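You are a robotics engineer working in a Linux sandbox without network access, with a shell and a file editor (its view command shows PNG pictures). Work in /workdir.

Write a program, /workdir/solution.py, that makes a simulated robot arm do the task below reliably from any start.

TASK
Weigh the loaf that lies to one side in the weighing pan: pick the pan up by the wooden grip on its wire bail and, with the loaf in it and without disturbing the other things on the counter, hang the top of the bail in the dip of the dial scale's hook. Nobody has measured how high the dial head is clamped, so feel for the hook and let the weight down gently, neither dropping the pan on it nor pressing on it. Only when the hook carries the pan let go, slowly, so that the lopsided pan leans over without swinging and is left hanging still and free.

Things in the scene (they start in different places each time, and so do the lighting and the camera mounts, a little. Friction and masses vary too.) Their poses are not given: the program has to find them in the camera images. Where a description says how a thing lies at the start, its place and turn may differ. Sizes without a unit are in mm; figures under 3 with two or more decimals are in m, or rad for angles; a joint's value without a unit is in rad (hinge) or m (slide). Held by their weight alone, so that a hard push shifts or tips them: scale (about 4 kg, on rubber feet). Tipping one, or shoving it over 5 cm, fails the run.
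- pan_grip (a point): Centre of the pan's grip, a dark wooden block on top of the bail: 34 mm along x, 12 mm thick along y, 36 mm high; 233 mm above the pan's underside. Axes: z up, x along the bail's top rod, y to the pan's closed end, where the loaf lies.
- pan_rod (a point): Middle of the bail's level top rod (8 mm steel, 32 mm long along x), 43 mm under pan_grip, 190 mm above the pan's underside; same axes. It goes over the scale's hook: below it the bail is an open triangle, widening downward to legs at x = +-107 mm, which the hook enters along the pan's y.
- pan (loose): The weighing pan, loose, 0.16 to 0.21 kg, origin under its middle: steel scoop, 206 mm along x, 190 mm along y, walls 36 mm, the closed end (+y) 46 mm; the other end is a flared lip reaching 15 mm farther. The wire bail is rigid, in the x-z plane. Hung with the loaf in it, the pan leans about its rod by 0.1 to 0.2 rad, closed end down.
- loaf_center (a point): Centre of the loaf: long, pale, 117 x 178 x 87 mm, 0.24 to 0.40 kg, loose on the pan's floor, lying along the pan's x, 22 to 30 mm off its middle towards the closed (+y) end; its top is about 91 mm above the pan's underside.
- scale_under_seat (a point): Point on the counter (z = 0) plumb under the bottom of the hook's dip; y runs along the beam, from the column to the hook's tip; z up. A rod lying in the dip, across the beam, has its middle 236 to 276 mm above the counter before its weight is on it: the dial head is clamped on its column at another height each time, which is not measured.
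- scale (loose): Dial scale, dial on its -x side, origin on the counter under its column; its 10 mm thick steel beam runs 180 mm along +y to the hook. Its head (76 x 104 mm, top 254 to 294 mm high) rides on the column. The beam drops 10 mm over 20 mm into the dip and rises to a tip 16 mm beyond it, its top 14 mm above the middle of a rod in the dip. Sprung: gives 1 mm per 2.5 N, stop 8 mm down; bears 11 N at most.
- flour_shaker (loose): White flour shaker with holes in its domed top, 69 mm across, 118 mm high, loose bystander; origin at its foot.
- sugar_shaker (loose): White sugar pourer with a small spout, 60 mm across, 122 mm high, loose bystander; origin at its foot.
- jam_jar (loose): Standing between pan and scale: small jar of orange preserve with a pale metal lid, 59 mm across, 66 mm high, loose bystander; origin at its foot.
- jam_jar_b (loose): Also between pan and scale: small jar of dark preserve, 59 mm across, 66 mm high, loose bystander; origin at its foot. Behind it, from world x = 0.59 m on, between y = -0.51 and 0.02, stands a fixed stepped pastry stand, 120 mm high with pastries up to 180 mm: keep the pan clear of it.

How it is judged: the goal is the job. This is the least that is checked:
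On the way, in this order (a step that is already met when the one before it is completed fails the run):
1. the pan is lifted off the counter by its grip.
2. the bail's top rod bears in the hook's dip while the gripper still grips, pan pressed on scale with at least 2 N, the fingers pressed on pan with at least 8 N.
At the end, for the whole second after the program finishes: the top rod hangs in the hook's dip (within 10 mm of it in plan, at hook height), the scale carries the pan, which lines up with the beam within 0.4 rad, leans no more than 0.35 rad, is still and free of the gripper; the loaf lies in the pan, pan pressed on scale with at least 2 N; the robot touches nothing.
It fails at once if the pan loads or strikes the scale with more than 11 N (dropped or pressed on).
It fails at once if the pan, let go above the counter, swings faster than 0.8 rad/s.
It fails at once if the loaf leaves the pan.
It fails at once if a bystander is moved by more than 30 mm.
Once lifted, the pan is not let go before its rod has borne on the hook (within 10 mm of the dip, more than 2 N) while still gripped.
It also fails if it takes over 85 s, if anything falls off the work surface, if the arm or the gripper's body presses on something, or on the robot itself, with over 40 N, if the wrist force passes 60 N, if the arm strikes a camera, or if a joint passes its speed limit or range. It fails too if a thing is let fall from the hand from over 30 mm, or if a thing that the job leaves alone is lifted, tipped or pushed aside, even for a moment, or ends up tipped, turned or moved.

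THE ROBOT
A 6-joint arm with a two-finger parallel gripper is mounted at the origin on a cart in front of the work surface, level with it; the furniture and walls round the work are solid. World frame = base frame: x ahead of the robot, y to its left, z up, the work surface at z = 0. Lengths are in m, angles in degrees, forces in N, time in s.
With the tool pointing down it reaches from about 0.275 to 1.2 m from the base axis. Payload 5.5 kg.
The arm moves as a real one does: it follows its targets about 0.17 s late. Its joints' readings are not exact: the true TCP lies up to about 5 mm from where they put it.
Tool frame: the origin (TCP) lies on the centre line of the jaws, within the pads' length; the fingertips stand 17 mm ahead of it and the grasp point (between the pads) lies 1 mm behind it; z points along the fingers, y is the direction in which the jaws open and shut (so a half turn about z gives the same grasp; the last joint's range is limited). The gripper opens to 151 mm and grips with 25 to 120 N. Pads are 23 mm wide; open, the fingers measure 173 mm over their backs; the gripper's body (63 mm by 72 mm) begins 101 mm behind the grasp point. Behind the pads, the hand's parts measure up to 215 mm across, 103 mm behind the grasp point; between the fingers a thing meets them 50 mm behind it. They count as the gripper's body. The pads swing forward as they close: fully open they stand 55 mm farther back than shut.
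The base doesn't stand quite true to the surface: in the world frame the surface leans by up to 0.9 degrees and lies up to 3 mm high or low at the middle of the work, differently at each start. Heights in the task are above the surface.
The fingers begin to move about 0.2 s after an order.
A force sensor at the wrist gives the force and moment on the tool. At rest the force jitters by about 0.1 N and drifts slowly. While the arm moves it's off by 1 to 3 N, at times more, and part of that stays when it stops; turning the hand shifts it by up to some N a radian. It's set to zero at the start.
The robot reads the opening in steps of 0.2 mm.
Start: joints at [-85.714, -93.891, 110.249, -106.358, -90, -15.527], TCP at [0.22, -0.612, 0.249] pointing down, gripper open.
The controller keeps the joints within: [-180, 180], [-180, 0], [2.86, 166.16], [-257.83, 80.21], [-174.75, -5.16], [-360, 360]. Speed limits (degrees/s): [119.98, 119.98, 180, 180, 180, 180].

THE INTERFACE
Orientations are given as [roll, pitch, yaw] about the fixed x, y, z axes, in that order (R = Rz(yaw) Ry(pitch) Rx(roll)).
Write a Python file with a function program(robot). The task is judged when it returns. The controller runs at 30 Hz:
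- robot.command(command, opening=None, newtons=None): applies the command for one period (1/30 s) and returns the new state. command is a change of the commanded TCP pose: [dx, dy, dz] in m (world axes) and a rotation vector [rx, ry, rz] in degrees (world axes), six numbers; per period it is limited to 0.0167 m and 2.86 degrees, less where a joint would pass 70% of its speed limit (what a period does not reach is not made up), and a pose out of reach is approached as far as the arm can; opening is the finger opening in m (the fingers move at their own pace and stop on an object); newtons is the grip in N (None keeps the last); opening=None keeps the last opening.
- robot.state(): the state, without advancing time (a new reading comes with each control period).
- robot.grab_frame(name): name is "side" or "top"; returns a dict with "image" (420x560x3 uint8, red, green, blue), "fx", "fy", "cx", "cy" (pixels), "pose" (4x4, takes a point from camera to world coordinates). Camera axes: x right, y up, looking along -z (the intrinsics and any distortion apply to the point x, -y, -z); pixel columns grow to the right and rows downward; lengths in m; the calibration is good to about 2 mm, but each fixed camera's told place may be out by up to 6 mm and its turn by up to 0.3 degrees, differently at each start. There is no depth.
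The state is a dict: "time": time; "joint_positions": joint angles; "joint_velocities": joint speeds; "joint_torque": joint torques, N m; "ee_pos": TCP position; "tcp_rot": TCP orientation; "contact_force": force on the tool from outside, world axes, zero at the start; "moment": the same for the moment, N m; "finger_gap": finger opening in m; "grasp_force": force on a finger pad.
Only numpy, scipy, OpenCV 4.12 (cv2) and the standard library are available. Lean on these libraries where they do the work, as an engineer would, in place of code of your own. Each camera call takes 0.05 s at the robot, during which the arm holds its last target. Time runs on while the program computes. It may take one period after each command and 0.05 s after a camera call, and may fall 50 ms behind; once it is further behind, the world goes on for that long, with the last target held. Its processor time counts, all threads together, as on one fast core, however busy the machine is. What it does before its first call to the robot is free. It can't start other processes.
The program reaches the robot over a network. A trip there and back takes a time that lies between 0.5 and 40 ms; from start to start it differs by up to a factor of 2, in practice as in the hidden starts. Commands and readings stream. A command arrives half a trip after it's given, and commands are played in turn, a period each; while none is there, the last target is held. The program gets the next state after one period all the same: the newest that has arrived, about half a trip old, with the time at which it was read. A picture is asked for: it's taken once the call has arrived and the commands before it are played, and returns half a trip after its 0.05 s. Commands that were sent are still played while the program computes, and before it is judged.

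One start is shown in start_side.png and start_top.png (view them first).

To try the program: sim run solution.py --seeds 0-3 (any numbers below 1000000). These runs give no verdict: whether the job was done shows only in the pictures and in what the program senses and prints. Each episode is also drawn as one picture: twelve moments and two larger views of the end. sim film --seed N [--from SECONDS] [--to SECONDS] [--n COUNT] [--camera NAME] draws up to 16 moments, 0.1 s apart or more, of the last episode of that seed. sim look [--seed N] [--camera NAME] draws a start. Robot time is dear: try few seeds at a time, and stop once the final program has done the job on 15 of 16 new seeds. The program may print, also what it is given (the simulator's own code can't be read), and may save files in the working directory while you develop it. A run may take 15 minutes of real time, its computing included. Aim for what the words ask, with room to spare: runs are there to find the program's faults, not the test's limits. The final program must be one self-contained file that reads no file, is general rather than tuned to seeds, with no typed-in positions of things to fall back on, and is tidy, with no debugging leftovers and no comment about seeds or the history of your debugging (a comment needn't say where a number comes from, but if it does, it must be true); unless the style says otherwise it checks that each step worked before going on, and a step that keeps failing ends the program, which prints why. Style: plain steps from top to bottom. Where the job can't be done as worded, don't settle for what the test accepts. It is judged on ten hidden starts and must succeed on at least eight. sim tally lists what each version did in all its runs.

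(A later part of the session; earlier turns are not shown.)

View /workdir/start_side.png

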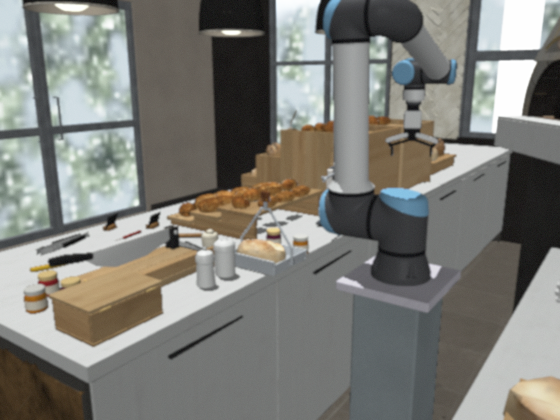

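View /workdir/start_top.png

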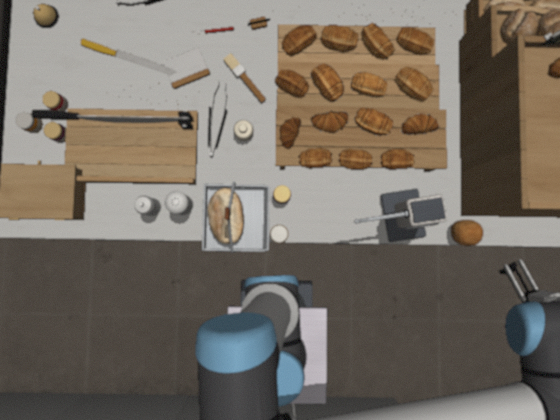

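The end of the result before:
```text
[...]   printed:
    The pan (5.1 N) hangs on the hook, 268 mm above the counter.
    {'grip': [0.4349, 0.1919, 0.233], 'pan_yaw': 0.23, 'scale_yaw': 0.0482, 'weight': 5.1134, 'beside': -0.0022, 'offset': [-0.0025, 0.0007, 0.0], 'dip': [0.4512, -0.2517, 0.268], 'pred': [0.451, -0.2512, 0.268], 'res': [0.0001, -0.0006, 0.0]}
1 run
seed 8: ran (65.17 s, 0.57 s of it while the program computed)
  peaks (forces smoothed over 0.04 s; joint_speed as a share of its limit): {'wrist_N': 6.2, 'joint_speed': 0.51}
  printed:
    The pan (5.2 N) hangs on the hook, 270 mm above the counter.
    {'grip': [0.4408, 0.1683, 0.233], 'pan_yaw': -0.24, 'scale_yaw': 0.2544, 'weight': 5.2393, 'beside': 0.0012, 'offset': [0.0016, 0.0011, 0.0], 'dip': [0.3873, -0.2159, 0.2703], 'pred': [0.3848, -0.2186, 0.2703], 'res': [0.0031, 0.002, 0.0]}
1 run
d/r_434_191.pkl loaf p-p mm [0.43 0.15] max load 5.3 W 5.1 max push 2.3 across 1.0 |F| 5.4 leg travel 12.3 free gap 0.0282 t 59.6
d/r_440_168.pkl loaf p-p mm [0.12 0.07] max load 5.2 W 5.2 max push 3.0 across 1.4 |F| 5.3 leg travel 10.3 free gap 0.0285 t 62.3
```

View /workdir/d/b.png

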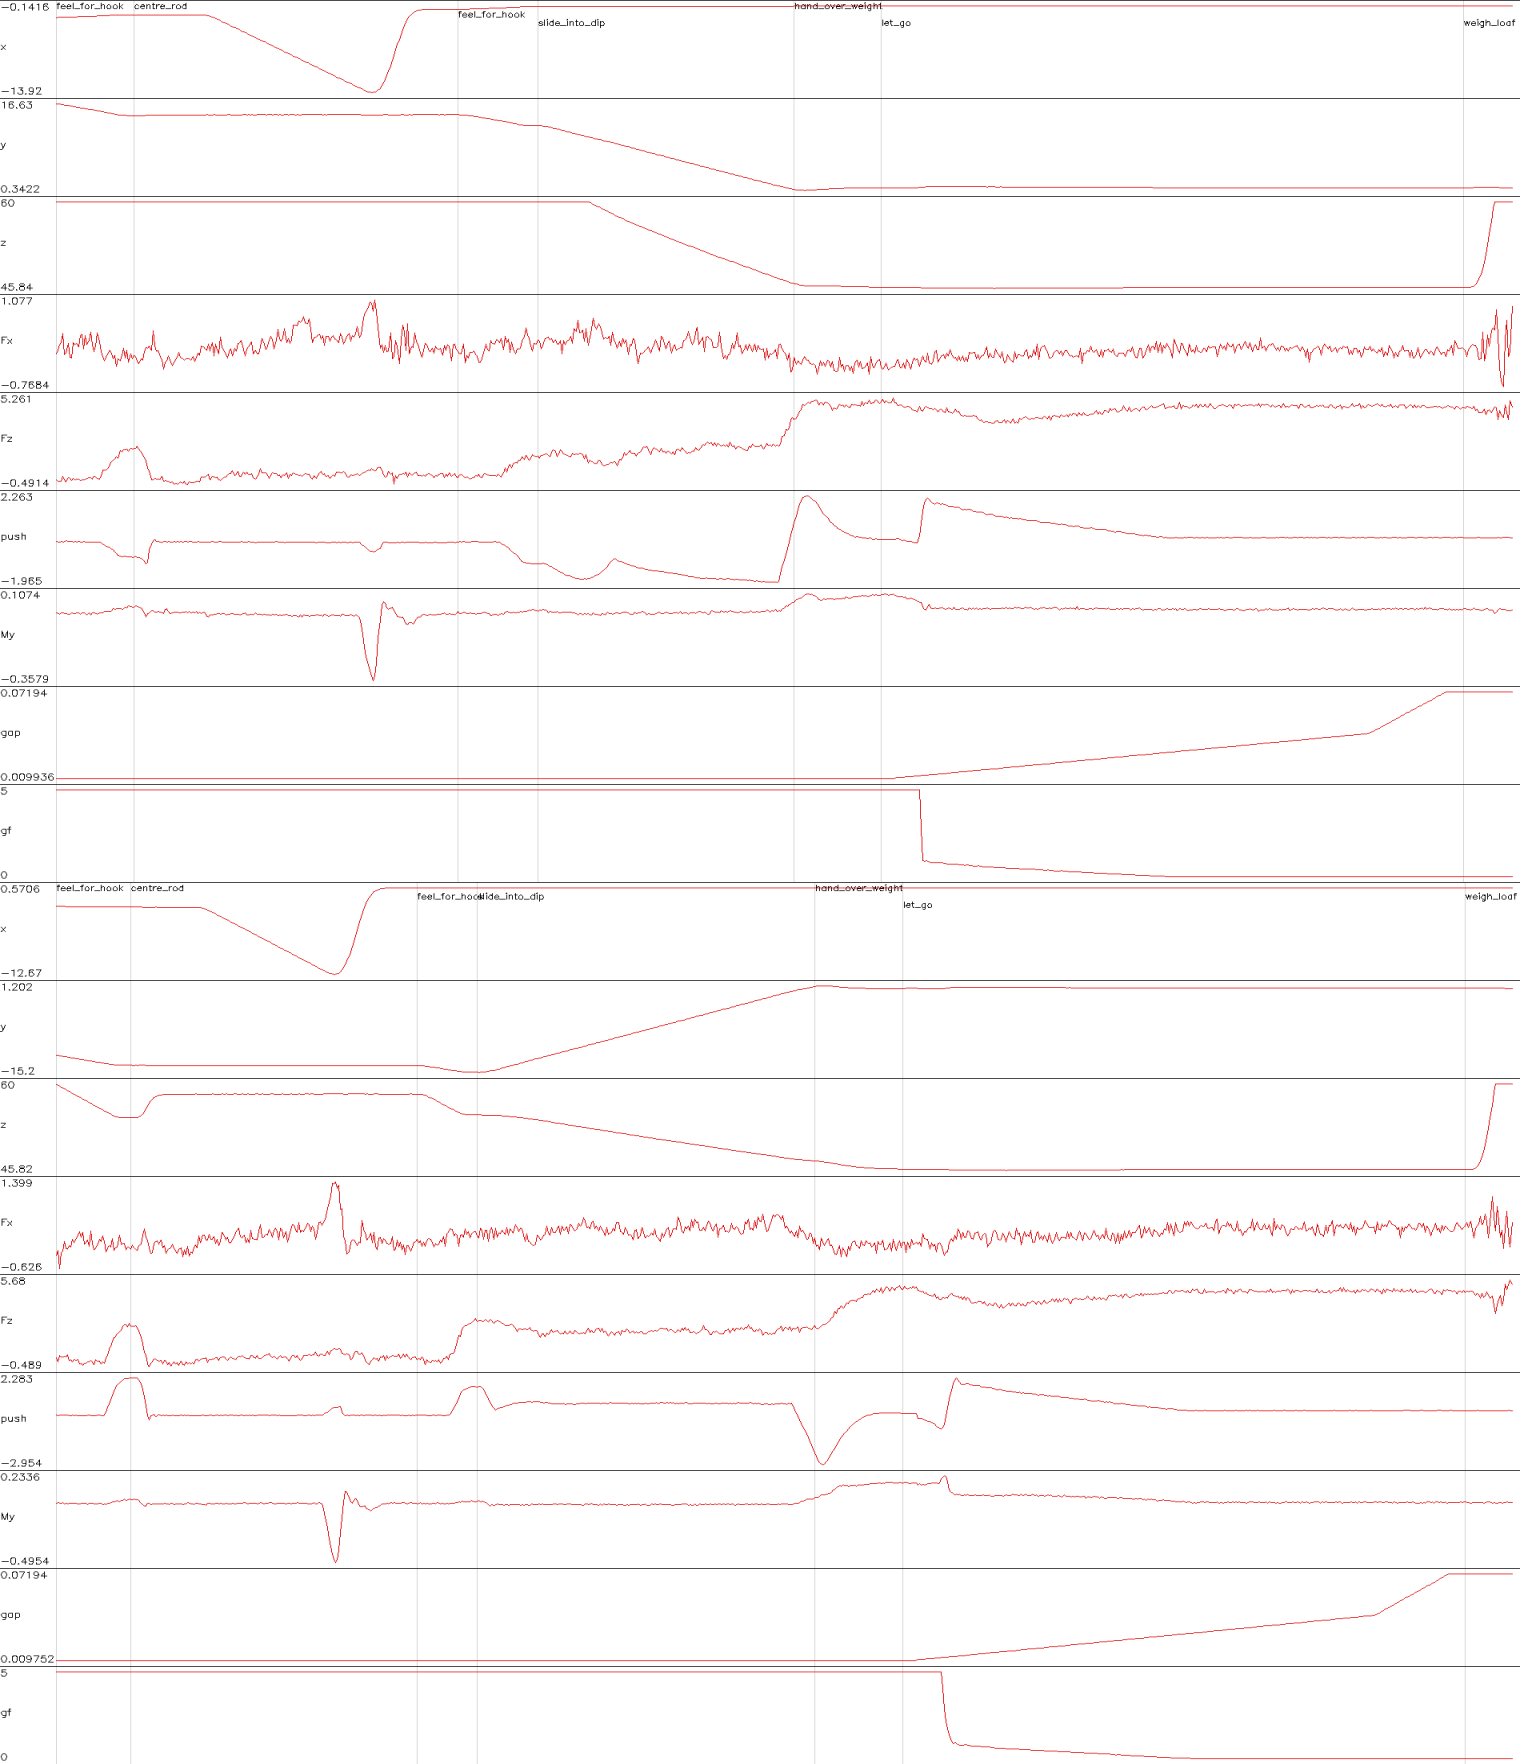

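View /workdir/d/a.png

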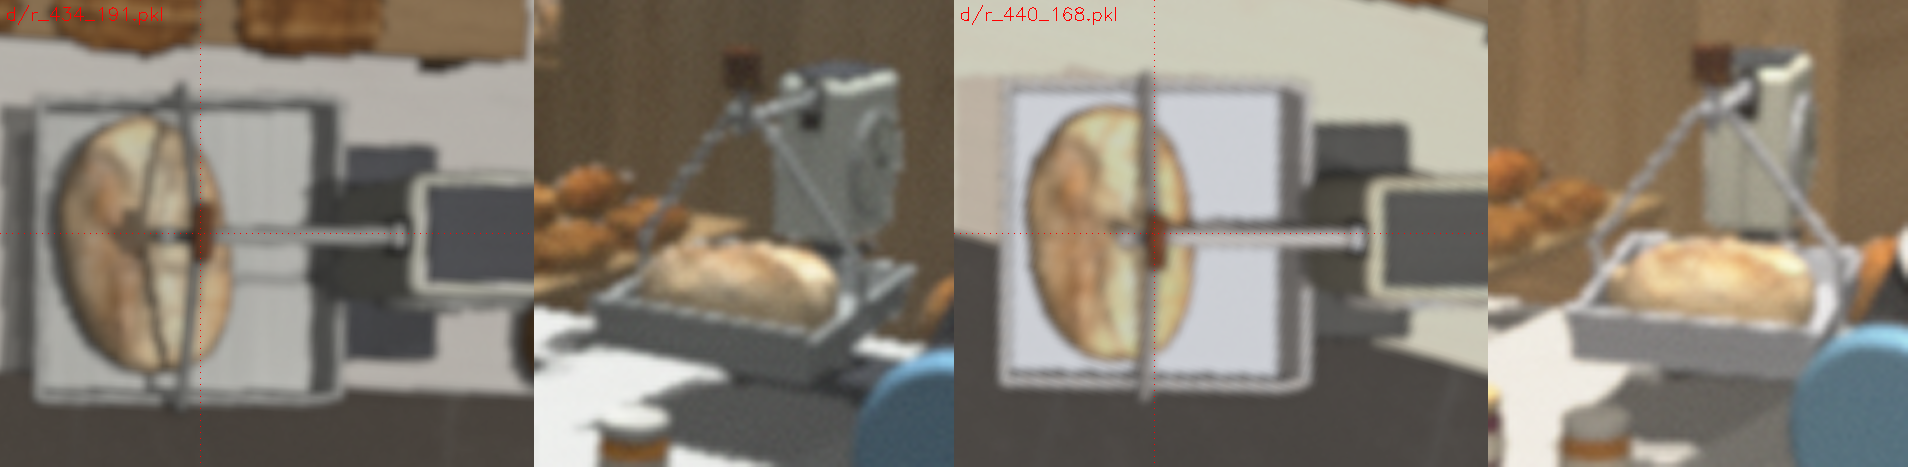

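```bash
cd /workdir; sed -n '/^class Arm/,$p' solution.py; sim run solution.py --seeds 100-107 | tee d/f1.txt
```

```text
class Arm:
    """The robot with its tool pointing down: commanded place and yaw, and the wrist's readings."""

    def __init__(self, robot):
        self.robot = robot
        self.state = robot.state()
        self.pos = np.array(self.state["ee_pos"])
        self.yaw = np.radians(self.state["tcp_rot"][2])
        self.readings = []
        self.zero = np.zeros((2, 3))

    def step(self, shift=(0.0, 0.0, 0.0), turn=0.0, **gripper):
        self.state = self.robot.command([*shift, 0, 0, np.degrees(turn)], **gripper)
        self.pos = self.pos + shift
        self.yaw += turn
        self.readings.append((self.state["contact_force"], self.state["moment"]))

    def wait(self, seconds, **gripper):
        for _ in range(round(seconds / PERIOD)):
            self.step(**gripper)

    def move(self, goal, seconds, yaw=None, bow=(0.0, 0.0, 0.0), blocked=lambda: False, **gripper):
        """Minimum-jerk move that bulges by bow halfway, given up as soon as blocked() holds."""
        shift, turn = goal - self.pos, 0.0 if yaw is None else yaw - self.yaw
        u = np.linspace(0, 1, round(seconds / PERIOD) + 1)
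        done = u ** 3 * (10 - 15 * u + 6 * u ** 2)
        for share, bulge in zip(np.diff(done), np.diff(4 * done * (1 - done))):
            self.step(share * shift + bulge * np.array(bow), share * turn, **gripper)
            if blocked():
                self.move(self.pos - 0.01 * shift / np.linalg.norm(shift), 0.4)
                raise Failure("ran into something")

    def check_arrived(self):
        if np.linalg.norm(self.state["ee_pos"] - self.pos) > 0.003:
            raise Failure("the arm did not reach its goal")

    def tare(self):
        """Come to rest and zero the wrist sensor, which shifts as the arm moves."""
        self.wait(0.9)
        self.zero = np.mean(self.readings[-12:], axis=0)

    def wrench(self, count=3):
        """Force and moment since the last tare; x lies across the jaws, y along their travel, z up."""
        return (np.mean(self.readings[-count:], axis=0) - self.zero) @ axes(self.yaw)

    def load(self, count=3):
        return self.wrench(count)[0, 2]

    def push(self, count=2):
        """Side force along y, read from the moment, which is much the quieter signal."""
        return self.wrench(count)[1, 0] / SENSOR_TO_ROD

    def push_across(self):
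        """Side force along x, likewise."""
        return -self.wrench(1)[1, 1] / SENSOR_TO_ROD

    def check_holding(self):
        if abs(self.state["finger_gap"] - GRIP_THICKNESS) > 0.004 or self.state["grasp_force"] < GRIP_FORCE / 2:
            raise Failure("the grip is not between the fingers")


# ---------------------------------------------------------------- steps

def attempt(step, *args):
    """Run a step, again if it fails; one that keeps failing ends the program."""
    for _ in range(TRIES - 1):
        try:
            return step(*args)
        except Failure as why:
            print(f"{step.__name__}: {why}; trying again")
    return step(*args)


def survey(robot):
    camera = photograph(robot)
    return *find_pan(camera), *find_scale(camera)


def grasp(arm, grip, yaw):
    """Come down on the grip, centre the jaws on it by touch and squeeze."""
    arm.wait(0.3, opening=APPROACH_GAP)
    place = np.array([grip[0], grip[1], GRASP_Z])
    arm.move(place + 0.06 * UP, 1.0, yaw)
    arm.tare()
    arm.move(place, 1.5, blocked=lambda: arm.load() > 8)
    arm.tare()
    arm.check_arrived()

    # The gap at which the first finger touches tells how far off centre the grip is.
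    for opening in np.arange(APPROACH_GAP, 0, -0.012 * PERIOD):
        arm.step(opening=opening)
        if abs(arm.push(1)) > 0.4 or arm.state["grasp_force"] > 2:
            break
    gap = arm.state["finger_gap"]
    off_centre = np.sign(arm.push(1)) * max(gap - GRIP_THICKNESS, 0) / 2
    arm.move(place + off_centre * axes(yaw)[:, 1], 0.6, opening=gap + 0.001)
    for opening in np.arange(gap, GRIP_THICKNESS - 0.004, -0.015 * PERIOD):
        arm.step(opening=opening)
    arm.wait(0.7, opening=0.0, newtons=GRIP_FORCE)
    arm.check_holding()


def lift(arm):
    """Lift the pan; return its weight and how far its middle lies beside the hand along x."""
    arm.move(arm.pos + (CARRY_ROD_Z - ROD_Z) * UP, 2.2)
    arm.wait(1.0)
    arm.check_holding()
    force, moment = arm.wrench(15)
    weight = -force[2]
    if not 2.5 < weight < 7.5:
        raise Failure(f"the hand carries {weight:.1f} N, which is not the pan with the loaf")
    return weight, np.clip(moment[1] / weight, -0.015, 0.015)


def feel_for_hook(arm, sight):
    """Sink along the line on which the hook must lie until the rod touches it."""
    while arm.pos[2] - TCP_ABOVE_ROD > LOWEST_SEAT - 0.015:
        arm.step(-0.0045 * PERIOD * sight)
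        if np.hypot(arm.load(), arm.push()) > 1.0:
            # A real touch keeps growing while the lagging arm stops; sensor drift does not.
            arm.wait(0.4)
            if np.hypot(arm.load(6), arm.push(6)) > 1.5:
                return
            arm.tare()
    raise Failure("felt no hook under the rod")


def centre_rod(arm):
    """Just above the hook, touch it with one leg of the bail and come back to the rod's middle.

    The pan moves away from the pastry stand for this; the other way there may be no room.
    """
    across = axes(arm.yaw)[:, 0]
    arm.move(arm.pos + 0.004 * UP, 0.4)
    arm.tare()
    for _ in range(round(2 * LEG_REACH / 0.004 / PERIOD)):
        arm.step(-0.004 * PERIOD * across)
        if arm.push_across() > 0.35:
            arm.move(arm.pos + LEG_REACH * across, 0.9)
            arm.tare()
            return
    raise Failure("felt no leg of the bail beside the hook")


def slide_into_dip(arm):
    """Follow the flank downhill with a light load until the opposite flank stops the rod."""
    speed = 0.0025
    way, slope = (-1, OUTER_SLOPE) if arm.push(6) < -0.4 else (1, INNER_SLOPE)
    stop = FEEL_LOAD if way > 0 else 0.3 * FEEL_LOAD
    for _ in range(round(0.025 / speed / PERIOD)):
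        rise = 0.001 * (arm.load() - FEEL_LOAD) - slope * speed
        arm.step(axes(arm.yaw) @ (0, way * speed, rise) * PERIOD)
        if -way * arm.push() > stop:
            return
    raise Failure("the rod did not find the bottom of the dip")


def hand_over_weight(arm, weight):
    """Sink, yielding sideways, until the hook carries the pan's weight and no more."""
    for count in range(round(6 / PERIOD)):
        velocity = np.array([0, 0.0005 * arm.push(), 0.0007 * (arm.load() - weight)])
        arm.step(axes(arm.yaw) @ np.clip(velocity, -0.0015, 0.0015) * PERIOD)
        if count > 30 and abs(arm.load(12) - weight) < 0.2 and abs(arm.push(12)) < 0.2:
            return
    raise Failure("the hook does not take the pan's weight")


def hang(arm, sight, weight):
    """From above the hook, set the rod down in the dip; after a failure, rise again."""
    start = arm.pos
    arm.tare()
    arm.check_arrived()
    try:
        feel_for_hook(arm, sight)
        centre_rod(arm)
        feel_for_hook(arm, sight)
        slide_into_dip(arm)
        hand_over_weight(arm, weight)
        arm.check_holding()
    except Failure:
        arm.move(arm.pos + 0.02 * UP, 0.8)
        arm.move(start, 1.2)
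        raise


def let_go(arm, weight):
    """Open so slowly that the grip rides on one finger until the pan has found its lean."""
    for opening in np.arange(arm.state["finger_gap"], LEANED_GAP, 0.0035 * PERIOD):
        arm.step(opening=opening)
    for opening in np.arange(LEANED_GAP, LEANED_GAP + 0.03, 0.02 * PERIOD):
        arm.step(opening=opening)
    arm.wait(0.5)
    if arm.state["grasp_force"] > 0.5 or abs(arm.load(12) - weight) > 1.5:
        raise Failure("the pan has not come free of the fingers")


def check_hanging(robot, dip):
    """The loaf must be seen under the dip."""
    camera = photograph(robot)
    eye, loaf = camera["pose"][:3, 3], dip - (ROD_Z - 0.06) * UP
    expected = eye + (loaf - eye) * (dip[2] - eye[2]) / (loaf[2] - eye[2])
    if np.linalg.norm(find_loaf(camera, around(expected, 0.17), dip[2]) - expected) > 0.03:
        raise Failure("the loaf is not seen under the hook")


def weigh_loaf(robot):
    # 1. Find the pan and the scale.
    grip, pan_yaw, above_dip, sight, scale_yaw = attempt(survey, robot)
    across, along, _ = axes(scale_yaw).T

    # 2. Take the pan by its grip and lift it.
    arm = Arm(robot)
    above_pan = np.array([grip[0], grip[1], TRAVEL_Z])
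    arm.move(np.array([arm.pos[0], arm.pos[1], TRAVEL_Z]), 1.2, opening=APPROACH_GAP, newtons=25)
    arm.move(above_pan, 3.5, pan_yaw)
    attempt(grasp, arm, grip, pan_yaw)
    weight, beside = lift(arm)

    # 3. Where the grip really was shows how the camera is offset from the arm.
    offset = (arm.pos + beside * axes(pan_yaw)[:, 0] - grip) * (1, 1, 0)

    # 4. Carry the pan, wide of the pastry stand, and thread the bail over the hook to its inner flank.
    hand_from_rod = offset - beside * across + TCP_ABOVE_ROD * UP
    threaded = above_dip - 0.005 * along + hand_from_rod
    arm.move(threaded + 0.04 * along, 3.0, scale_yaw, bow=(-0.03, 0, 0))
    arm.tare()
    arm.check_holding()
    arm.move(threaded, 2.0, blocked=lambda: abs(arm.push()) > 2)

    # 5. Feel for the hook and let it take the weight.
    attempt(hang, arm, sight, weight)
    dip = arm.pos - hand_from_rod

    # 6. Let go, withdraw and look at the result.
    let_go(arm, weight)
    arm.move(np.array([arm.pos[0], arm.pos[1], TRAVEL_Z]), 1.5)
    arm.move(above_pan, 2.0)
    arm.wait(0.3)
    attempt(check_hanging, robot, dip)
    print(f"The pan ({weight:.1f} N) hangs on the hook, {dip[2] * 1000:.0f} mm above the counter.")


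def program(robot):
    try:
        weigh_loaf(robot)
    except Failure as why:
        print(f"Stopped: {why}.")
seed 100: ran (67.64 s, 0.58 s of it while the program computed)
  peaks (forces smoothed over 0.04 s; joint_speed as a share of its limit): {'wrist_N': 6.47, 'joint_speed': 0.51}
  printed:
    The pan (5.0 N) hangs on the hook, 239 mm above the counter.
seed 101: ran (65.43 s, 0.59 s of it while the program computed)
  peaks (forces smoothed over 0.04 s; joint_speed as a share of its limit): {'wrist_N': 6.5, 'joint_speed': 0.52}
  printed:
    The pan (4.9 N) hangs on the hook, 249 mm above the counter.
seed 102: ran (64.44 s, 0.6 s of it while the program computed)
  peaks (forces smoothed over 0.04 s; joint_speed as a share of its limit): {'wrist_N': 7.26, 'joint_speed': 0.57}
  printed:
    The pan (5.1 N) hangs on the hook, 258 mm above the counter.
seed 103: ran (60.61 s, 0.57 s of it while the program computed)
  peaks (forces smoothed over 0.04 s; joint_speed as a share of its limit): {'wrist_N': 6.51, 'joint_speed': 0.51}
  printed:
    The pan (4.2 N) hangs on the hook, 268 mm above the counter.
seed 104: ran (66.26 s, 0.59 s of it while the program computed)
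  peaks (forces smoothed over 0.04 s; joint_speed as a share of its limit): {'wrist_N': 6.1, 'joint_speed': 0.5}
  printed:
    The pan (5.0 N) hangs on the hook, 245 mm above the counter.
seed 105: ran (64.68 s, 0.59 s of it while the program computed)
  peaks (forces smoothed over 0.04 s; joint_speed as a share of its limit): {'wrist_N': 6.33, 'joint_speed': 0.58}
  printed:
    The pan (5.3 N) hangs on the hook, 251 mm above the counter.
seed 106: ran (60.18 s, 0.59 s of it while the program computed)
  peaks (forces smoothed over 0.04 s; joint_speed as a share of its limit): {'wrist_N': 6.93, 'joint_speed': 0.49}
  printed:
    The pan (4.5 N) hangs on the hook, 270 mm above the counter.
seed 107: ran (63.78 s, 0.59 s of it while the program computed)
  peaks (forces smoothed over 0.04 s; joint_speed as a share of its limit): {'wrist_N': 6.47, 'joint_speed': 0.51}
  printed:
    The pan (5.1 N) hangs on the hook, 256 mm above the counter.
seed 100 drawn, picture: /workdir/pics/film_36_100.png
seed 101 drawn, picture: /workdir/pics/film_36_101.png
seed 102 drawn, picture: /workdir/pics/film_36_102.png
seed 103 drawn, picture: /workdir/pics/film_36_103.png
seed 104 drawn, picture: /workdir/pics/film_36_104.png
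seed 105 drawn, picture: /workdir/pics/film_36_105.png
seed 106 drawn, picture: /workdir/pics/film_36_106.png
seed 107 drawn, picture: /workdir/pics/film_36_107.png
8 run
```

```bash
cd /workdir; sim run solution.py --seeds 108-115 | grep -v drawn; python3 - <<'E'
import cv2,glob,numpy as np
T=[]
for s in range(100,116):
    im=cv2.imread(glob.glob(f'pics/film_*_{s}.png')[0])
    a=cv2.resize(im[835:985,280:520],None,fx=2,fy=2,interpolation=cv2.INTER_CUBIC)
    b=cv2.resize(im[825:975,870:1000],None,fx=2,fy=2,interpolation=cv2.INTER_CUBIC)
    cv2.putText(a,str(s),(5,290),0,.7,(0,0,255),2);T.append(np.hstack([a,b]))
for k in(0,1):cv2.imwrite(f'd/f{k}.png',np.vstack([np.hstack(T[i:i+2]) for i in range(8*k,8*k+8,2)]))
E
sim tally
```

View /workdir/d/f0.png

View /workdir/d/f1.png

```text
seed 108: ran (67.43 s, 0.59 s of it while the program computed)
  peaks (forces smoothed over 0.04 s; joint_speed as a share of its limit): {'wrist_N': 6.13, 'joint_speed': 0.51}
  printed:
    The pan (4.5 N) hangs on the hook, 243 mm above the counter.
seed 109: ran (63.42 s, 0.59 s of it while the program computed)
  peaks (forces smoothed over 0.04 s; joint_speed as a share of its limit): {'wrist_N': 6.35, 'joint_speed': 0.47}
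  printed:
    The pan (5.7 N) hangs on the hook, 263 mm above the counter.
seed 110: ran (67.94 s, 0.6 s of it while the program computed)
  peaks (forces smoothed over 0.04 s; joint_speed as a share of its limit): {'wrist_N': 7.19, 'joint_speed': 0.57}
  printed:
    The pan (5.7 N) hangs on the hook, 245 mm above the counter.
seed 111: ran (65.98 s, 0.61 s of it while the program computed)
  peaks (forces smoothed over 0.04 s; joint_speed as a share of its limit): {'wrist_N': 5.78, 'joint_speed': 0.51}
  printed:
    The pan (4.5 N) hangs on the hook, 242 mm above the counter.
seed 112: ran (68.36 s, 0.6 s of it while the program computed)
  peaks (forces smoothed over 0.04 s; joint_speed as a share of its limit): {'wrist_N': 7.34, 'joint_speed': 0.48}
  printed:
    The pan (5.6 N) hangs on the hook, 241 mm above the counter.
seed 113: ran (67.29 s, 0.57 s of it while the program computed)
  peaks (forces smoothed over 0.04 s; joint_speed as a share of its limit): {'wrist_N': 6.09, 'joint_speed': 0.51}
  printed:
    The pan (5.8 N) hangs on the hook, 249 mm above the counter.
seed 114: ran (63.09 s, 0.57 s of it while the program computed)
  peaks (forces smoothed over 0.04 s; joint_speed as a share of its limit): {'wrist_N': 7.02, 'joint_speed': 0.51}
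  printed:
    The pan (5.9 N) hangs on the hook, 262 mm above the counter.
seed 115: ran (68.52 s, 0.57 s of it while the program computed)
  peaks (forces smoothed over 0.04 s; joint_speed as a share of its limit): {'wrist_N': 6.78, 'joint_speed': 0.54}
  printed:
    The pan (5.8 N) hangs on the hook, 237 mm above the counter.
8 run
version 1, grab.py: 12 runs, on seeds 0-11; peak wrist force 0 N, highest fall 0 mm, largest shift of a thing to be left alone 0 mm
version 2, e1.py: 2 runs, on seeds 0-1; peak wrist force 8 N, highest fall 0 mm, largest shift of a thing to be left alone 0 mm
version 3, dev.py: 4 runs, on seeds 0-3; peak wrist force 7 N, highest fall 0 mm, largest shift of a thing to be left alone 0 mm
version 4, dev.py: 4 runs, on seeds 0,4-6; peak wrist force 10 N, highest fall 0 mm, largest shift of a thing to be left alone 0 mm
version 5, dev.py: 4 runs, on seeds 4,7,10-11; peak wrist force 10 N, highest fall 0 mm, largest shift of a thing to be left alone 0 mm
version 6, dev_outer.py: 1 runs, on seeds 7; peak wrist force 7 N, highest fall 0 mm, largest shift of a thing to be left alone 0 mm
version 7, dev_flat.py: 1 runs, on seeds 8; peak wrist force 6 N, highest fall 0 mm, largest shift of a thing to be left alone 0 mm
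version 8, solution.py as it stands: 16 runs, on seeds 100-115; peak wrist force 7 N, highest fall 0 mm, largest shift of a thing to be left alone 0 mm
```

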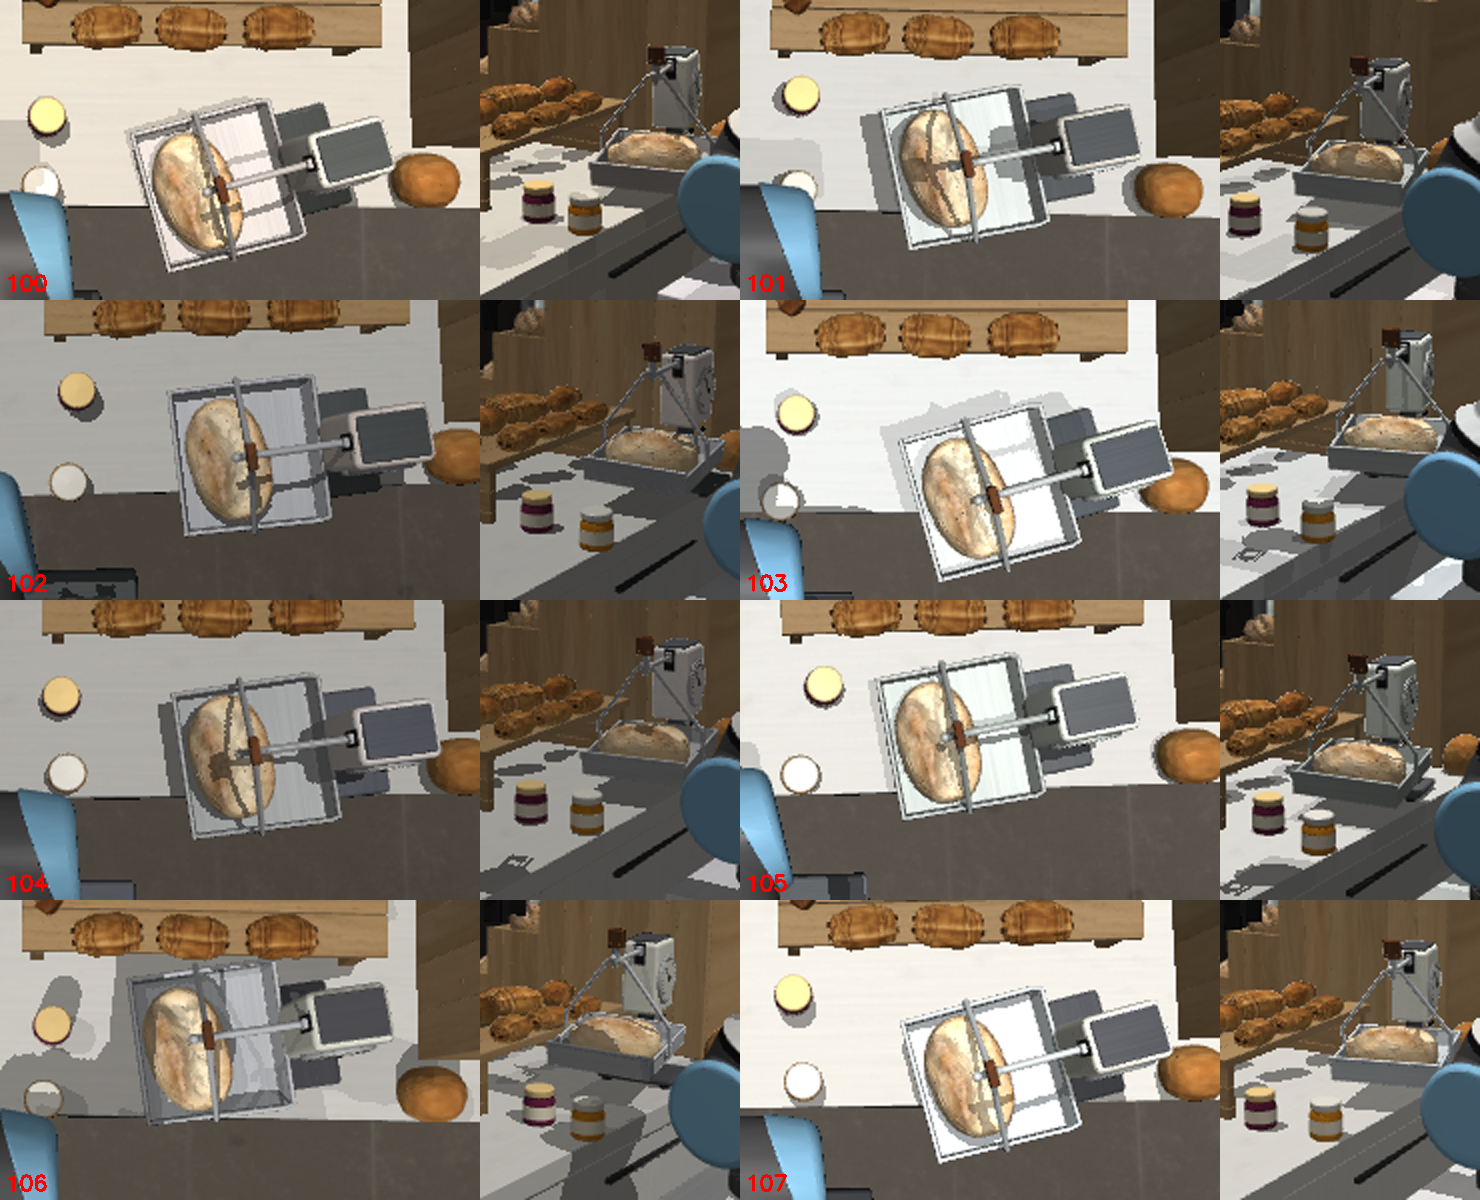

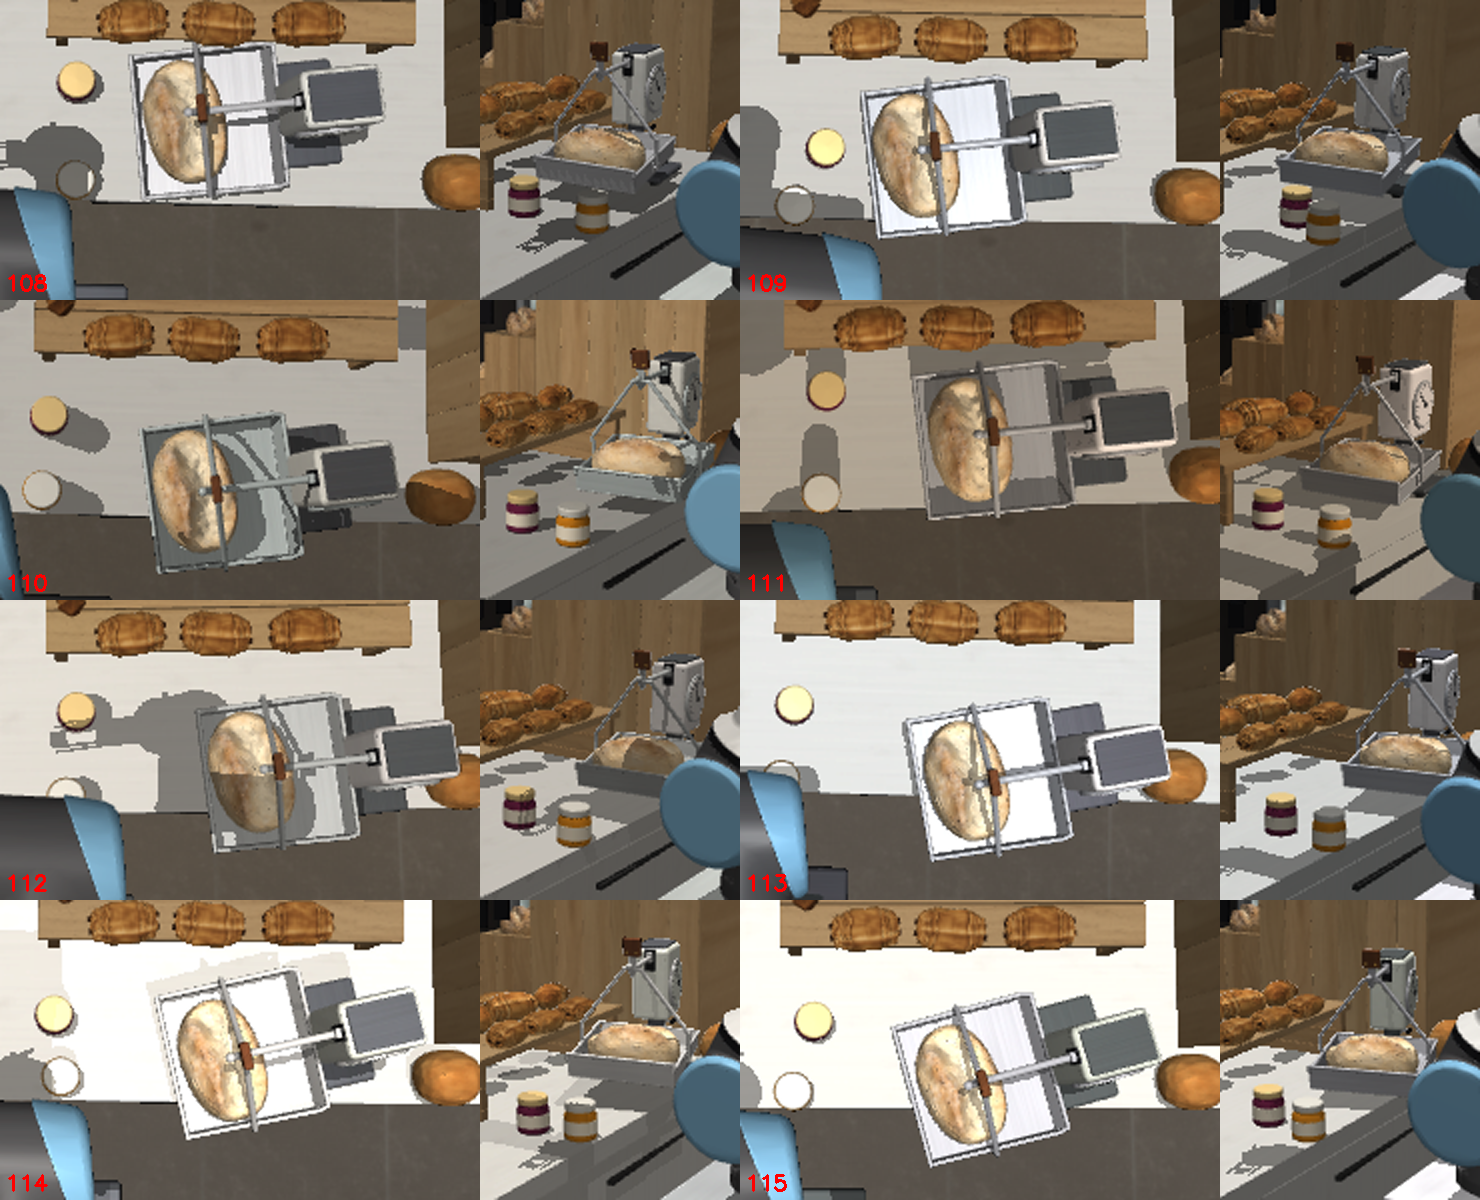

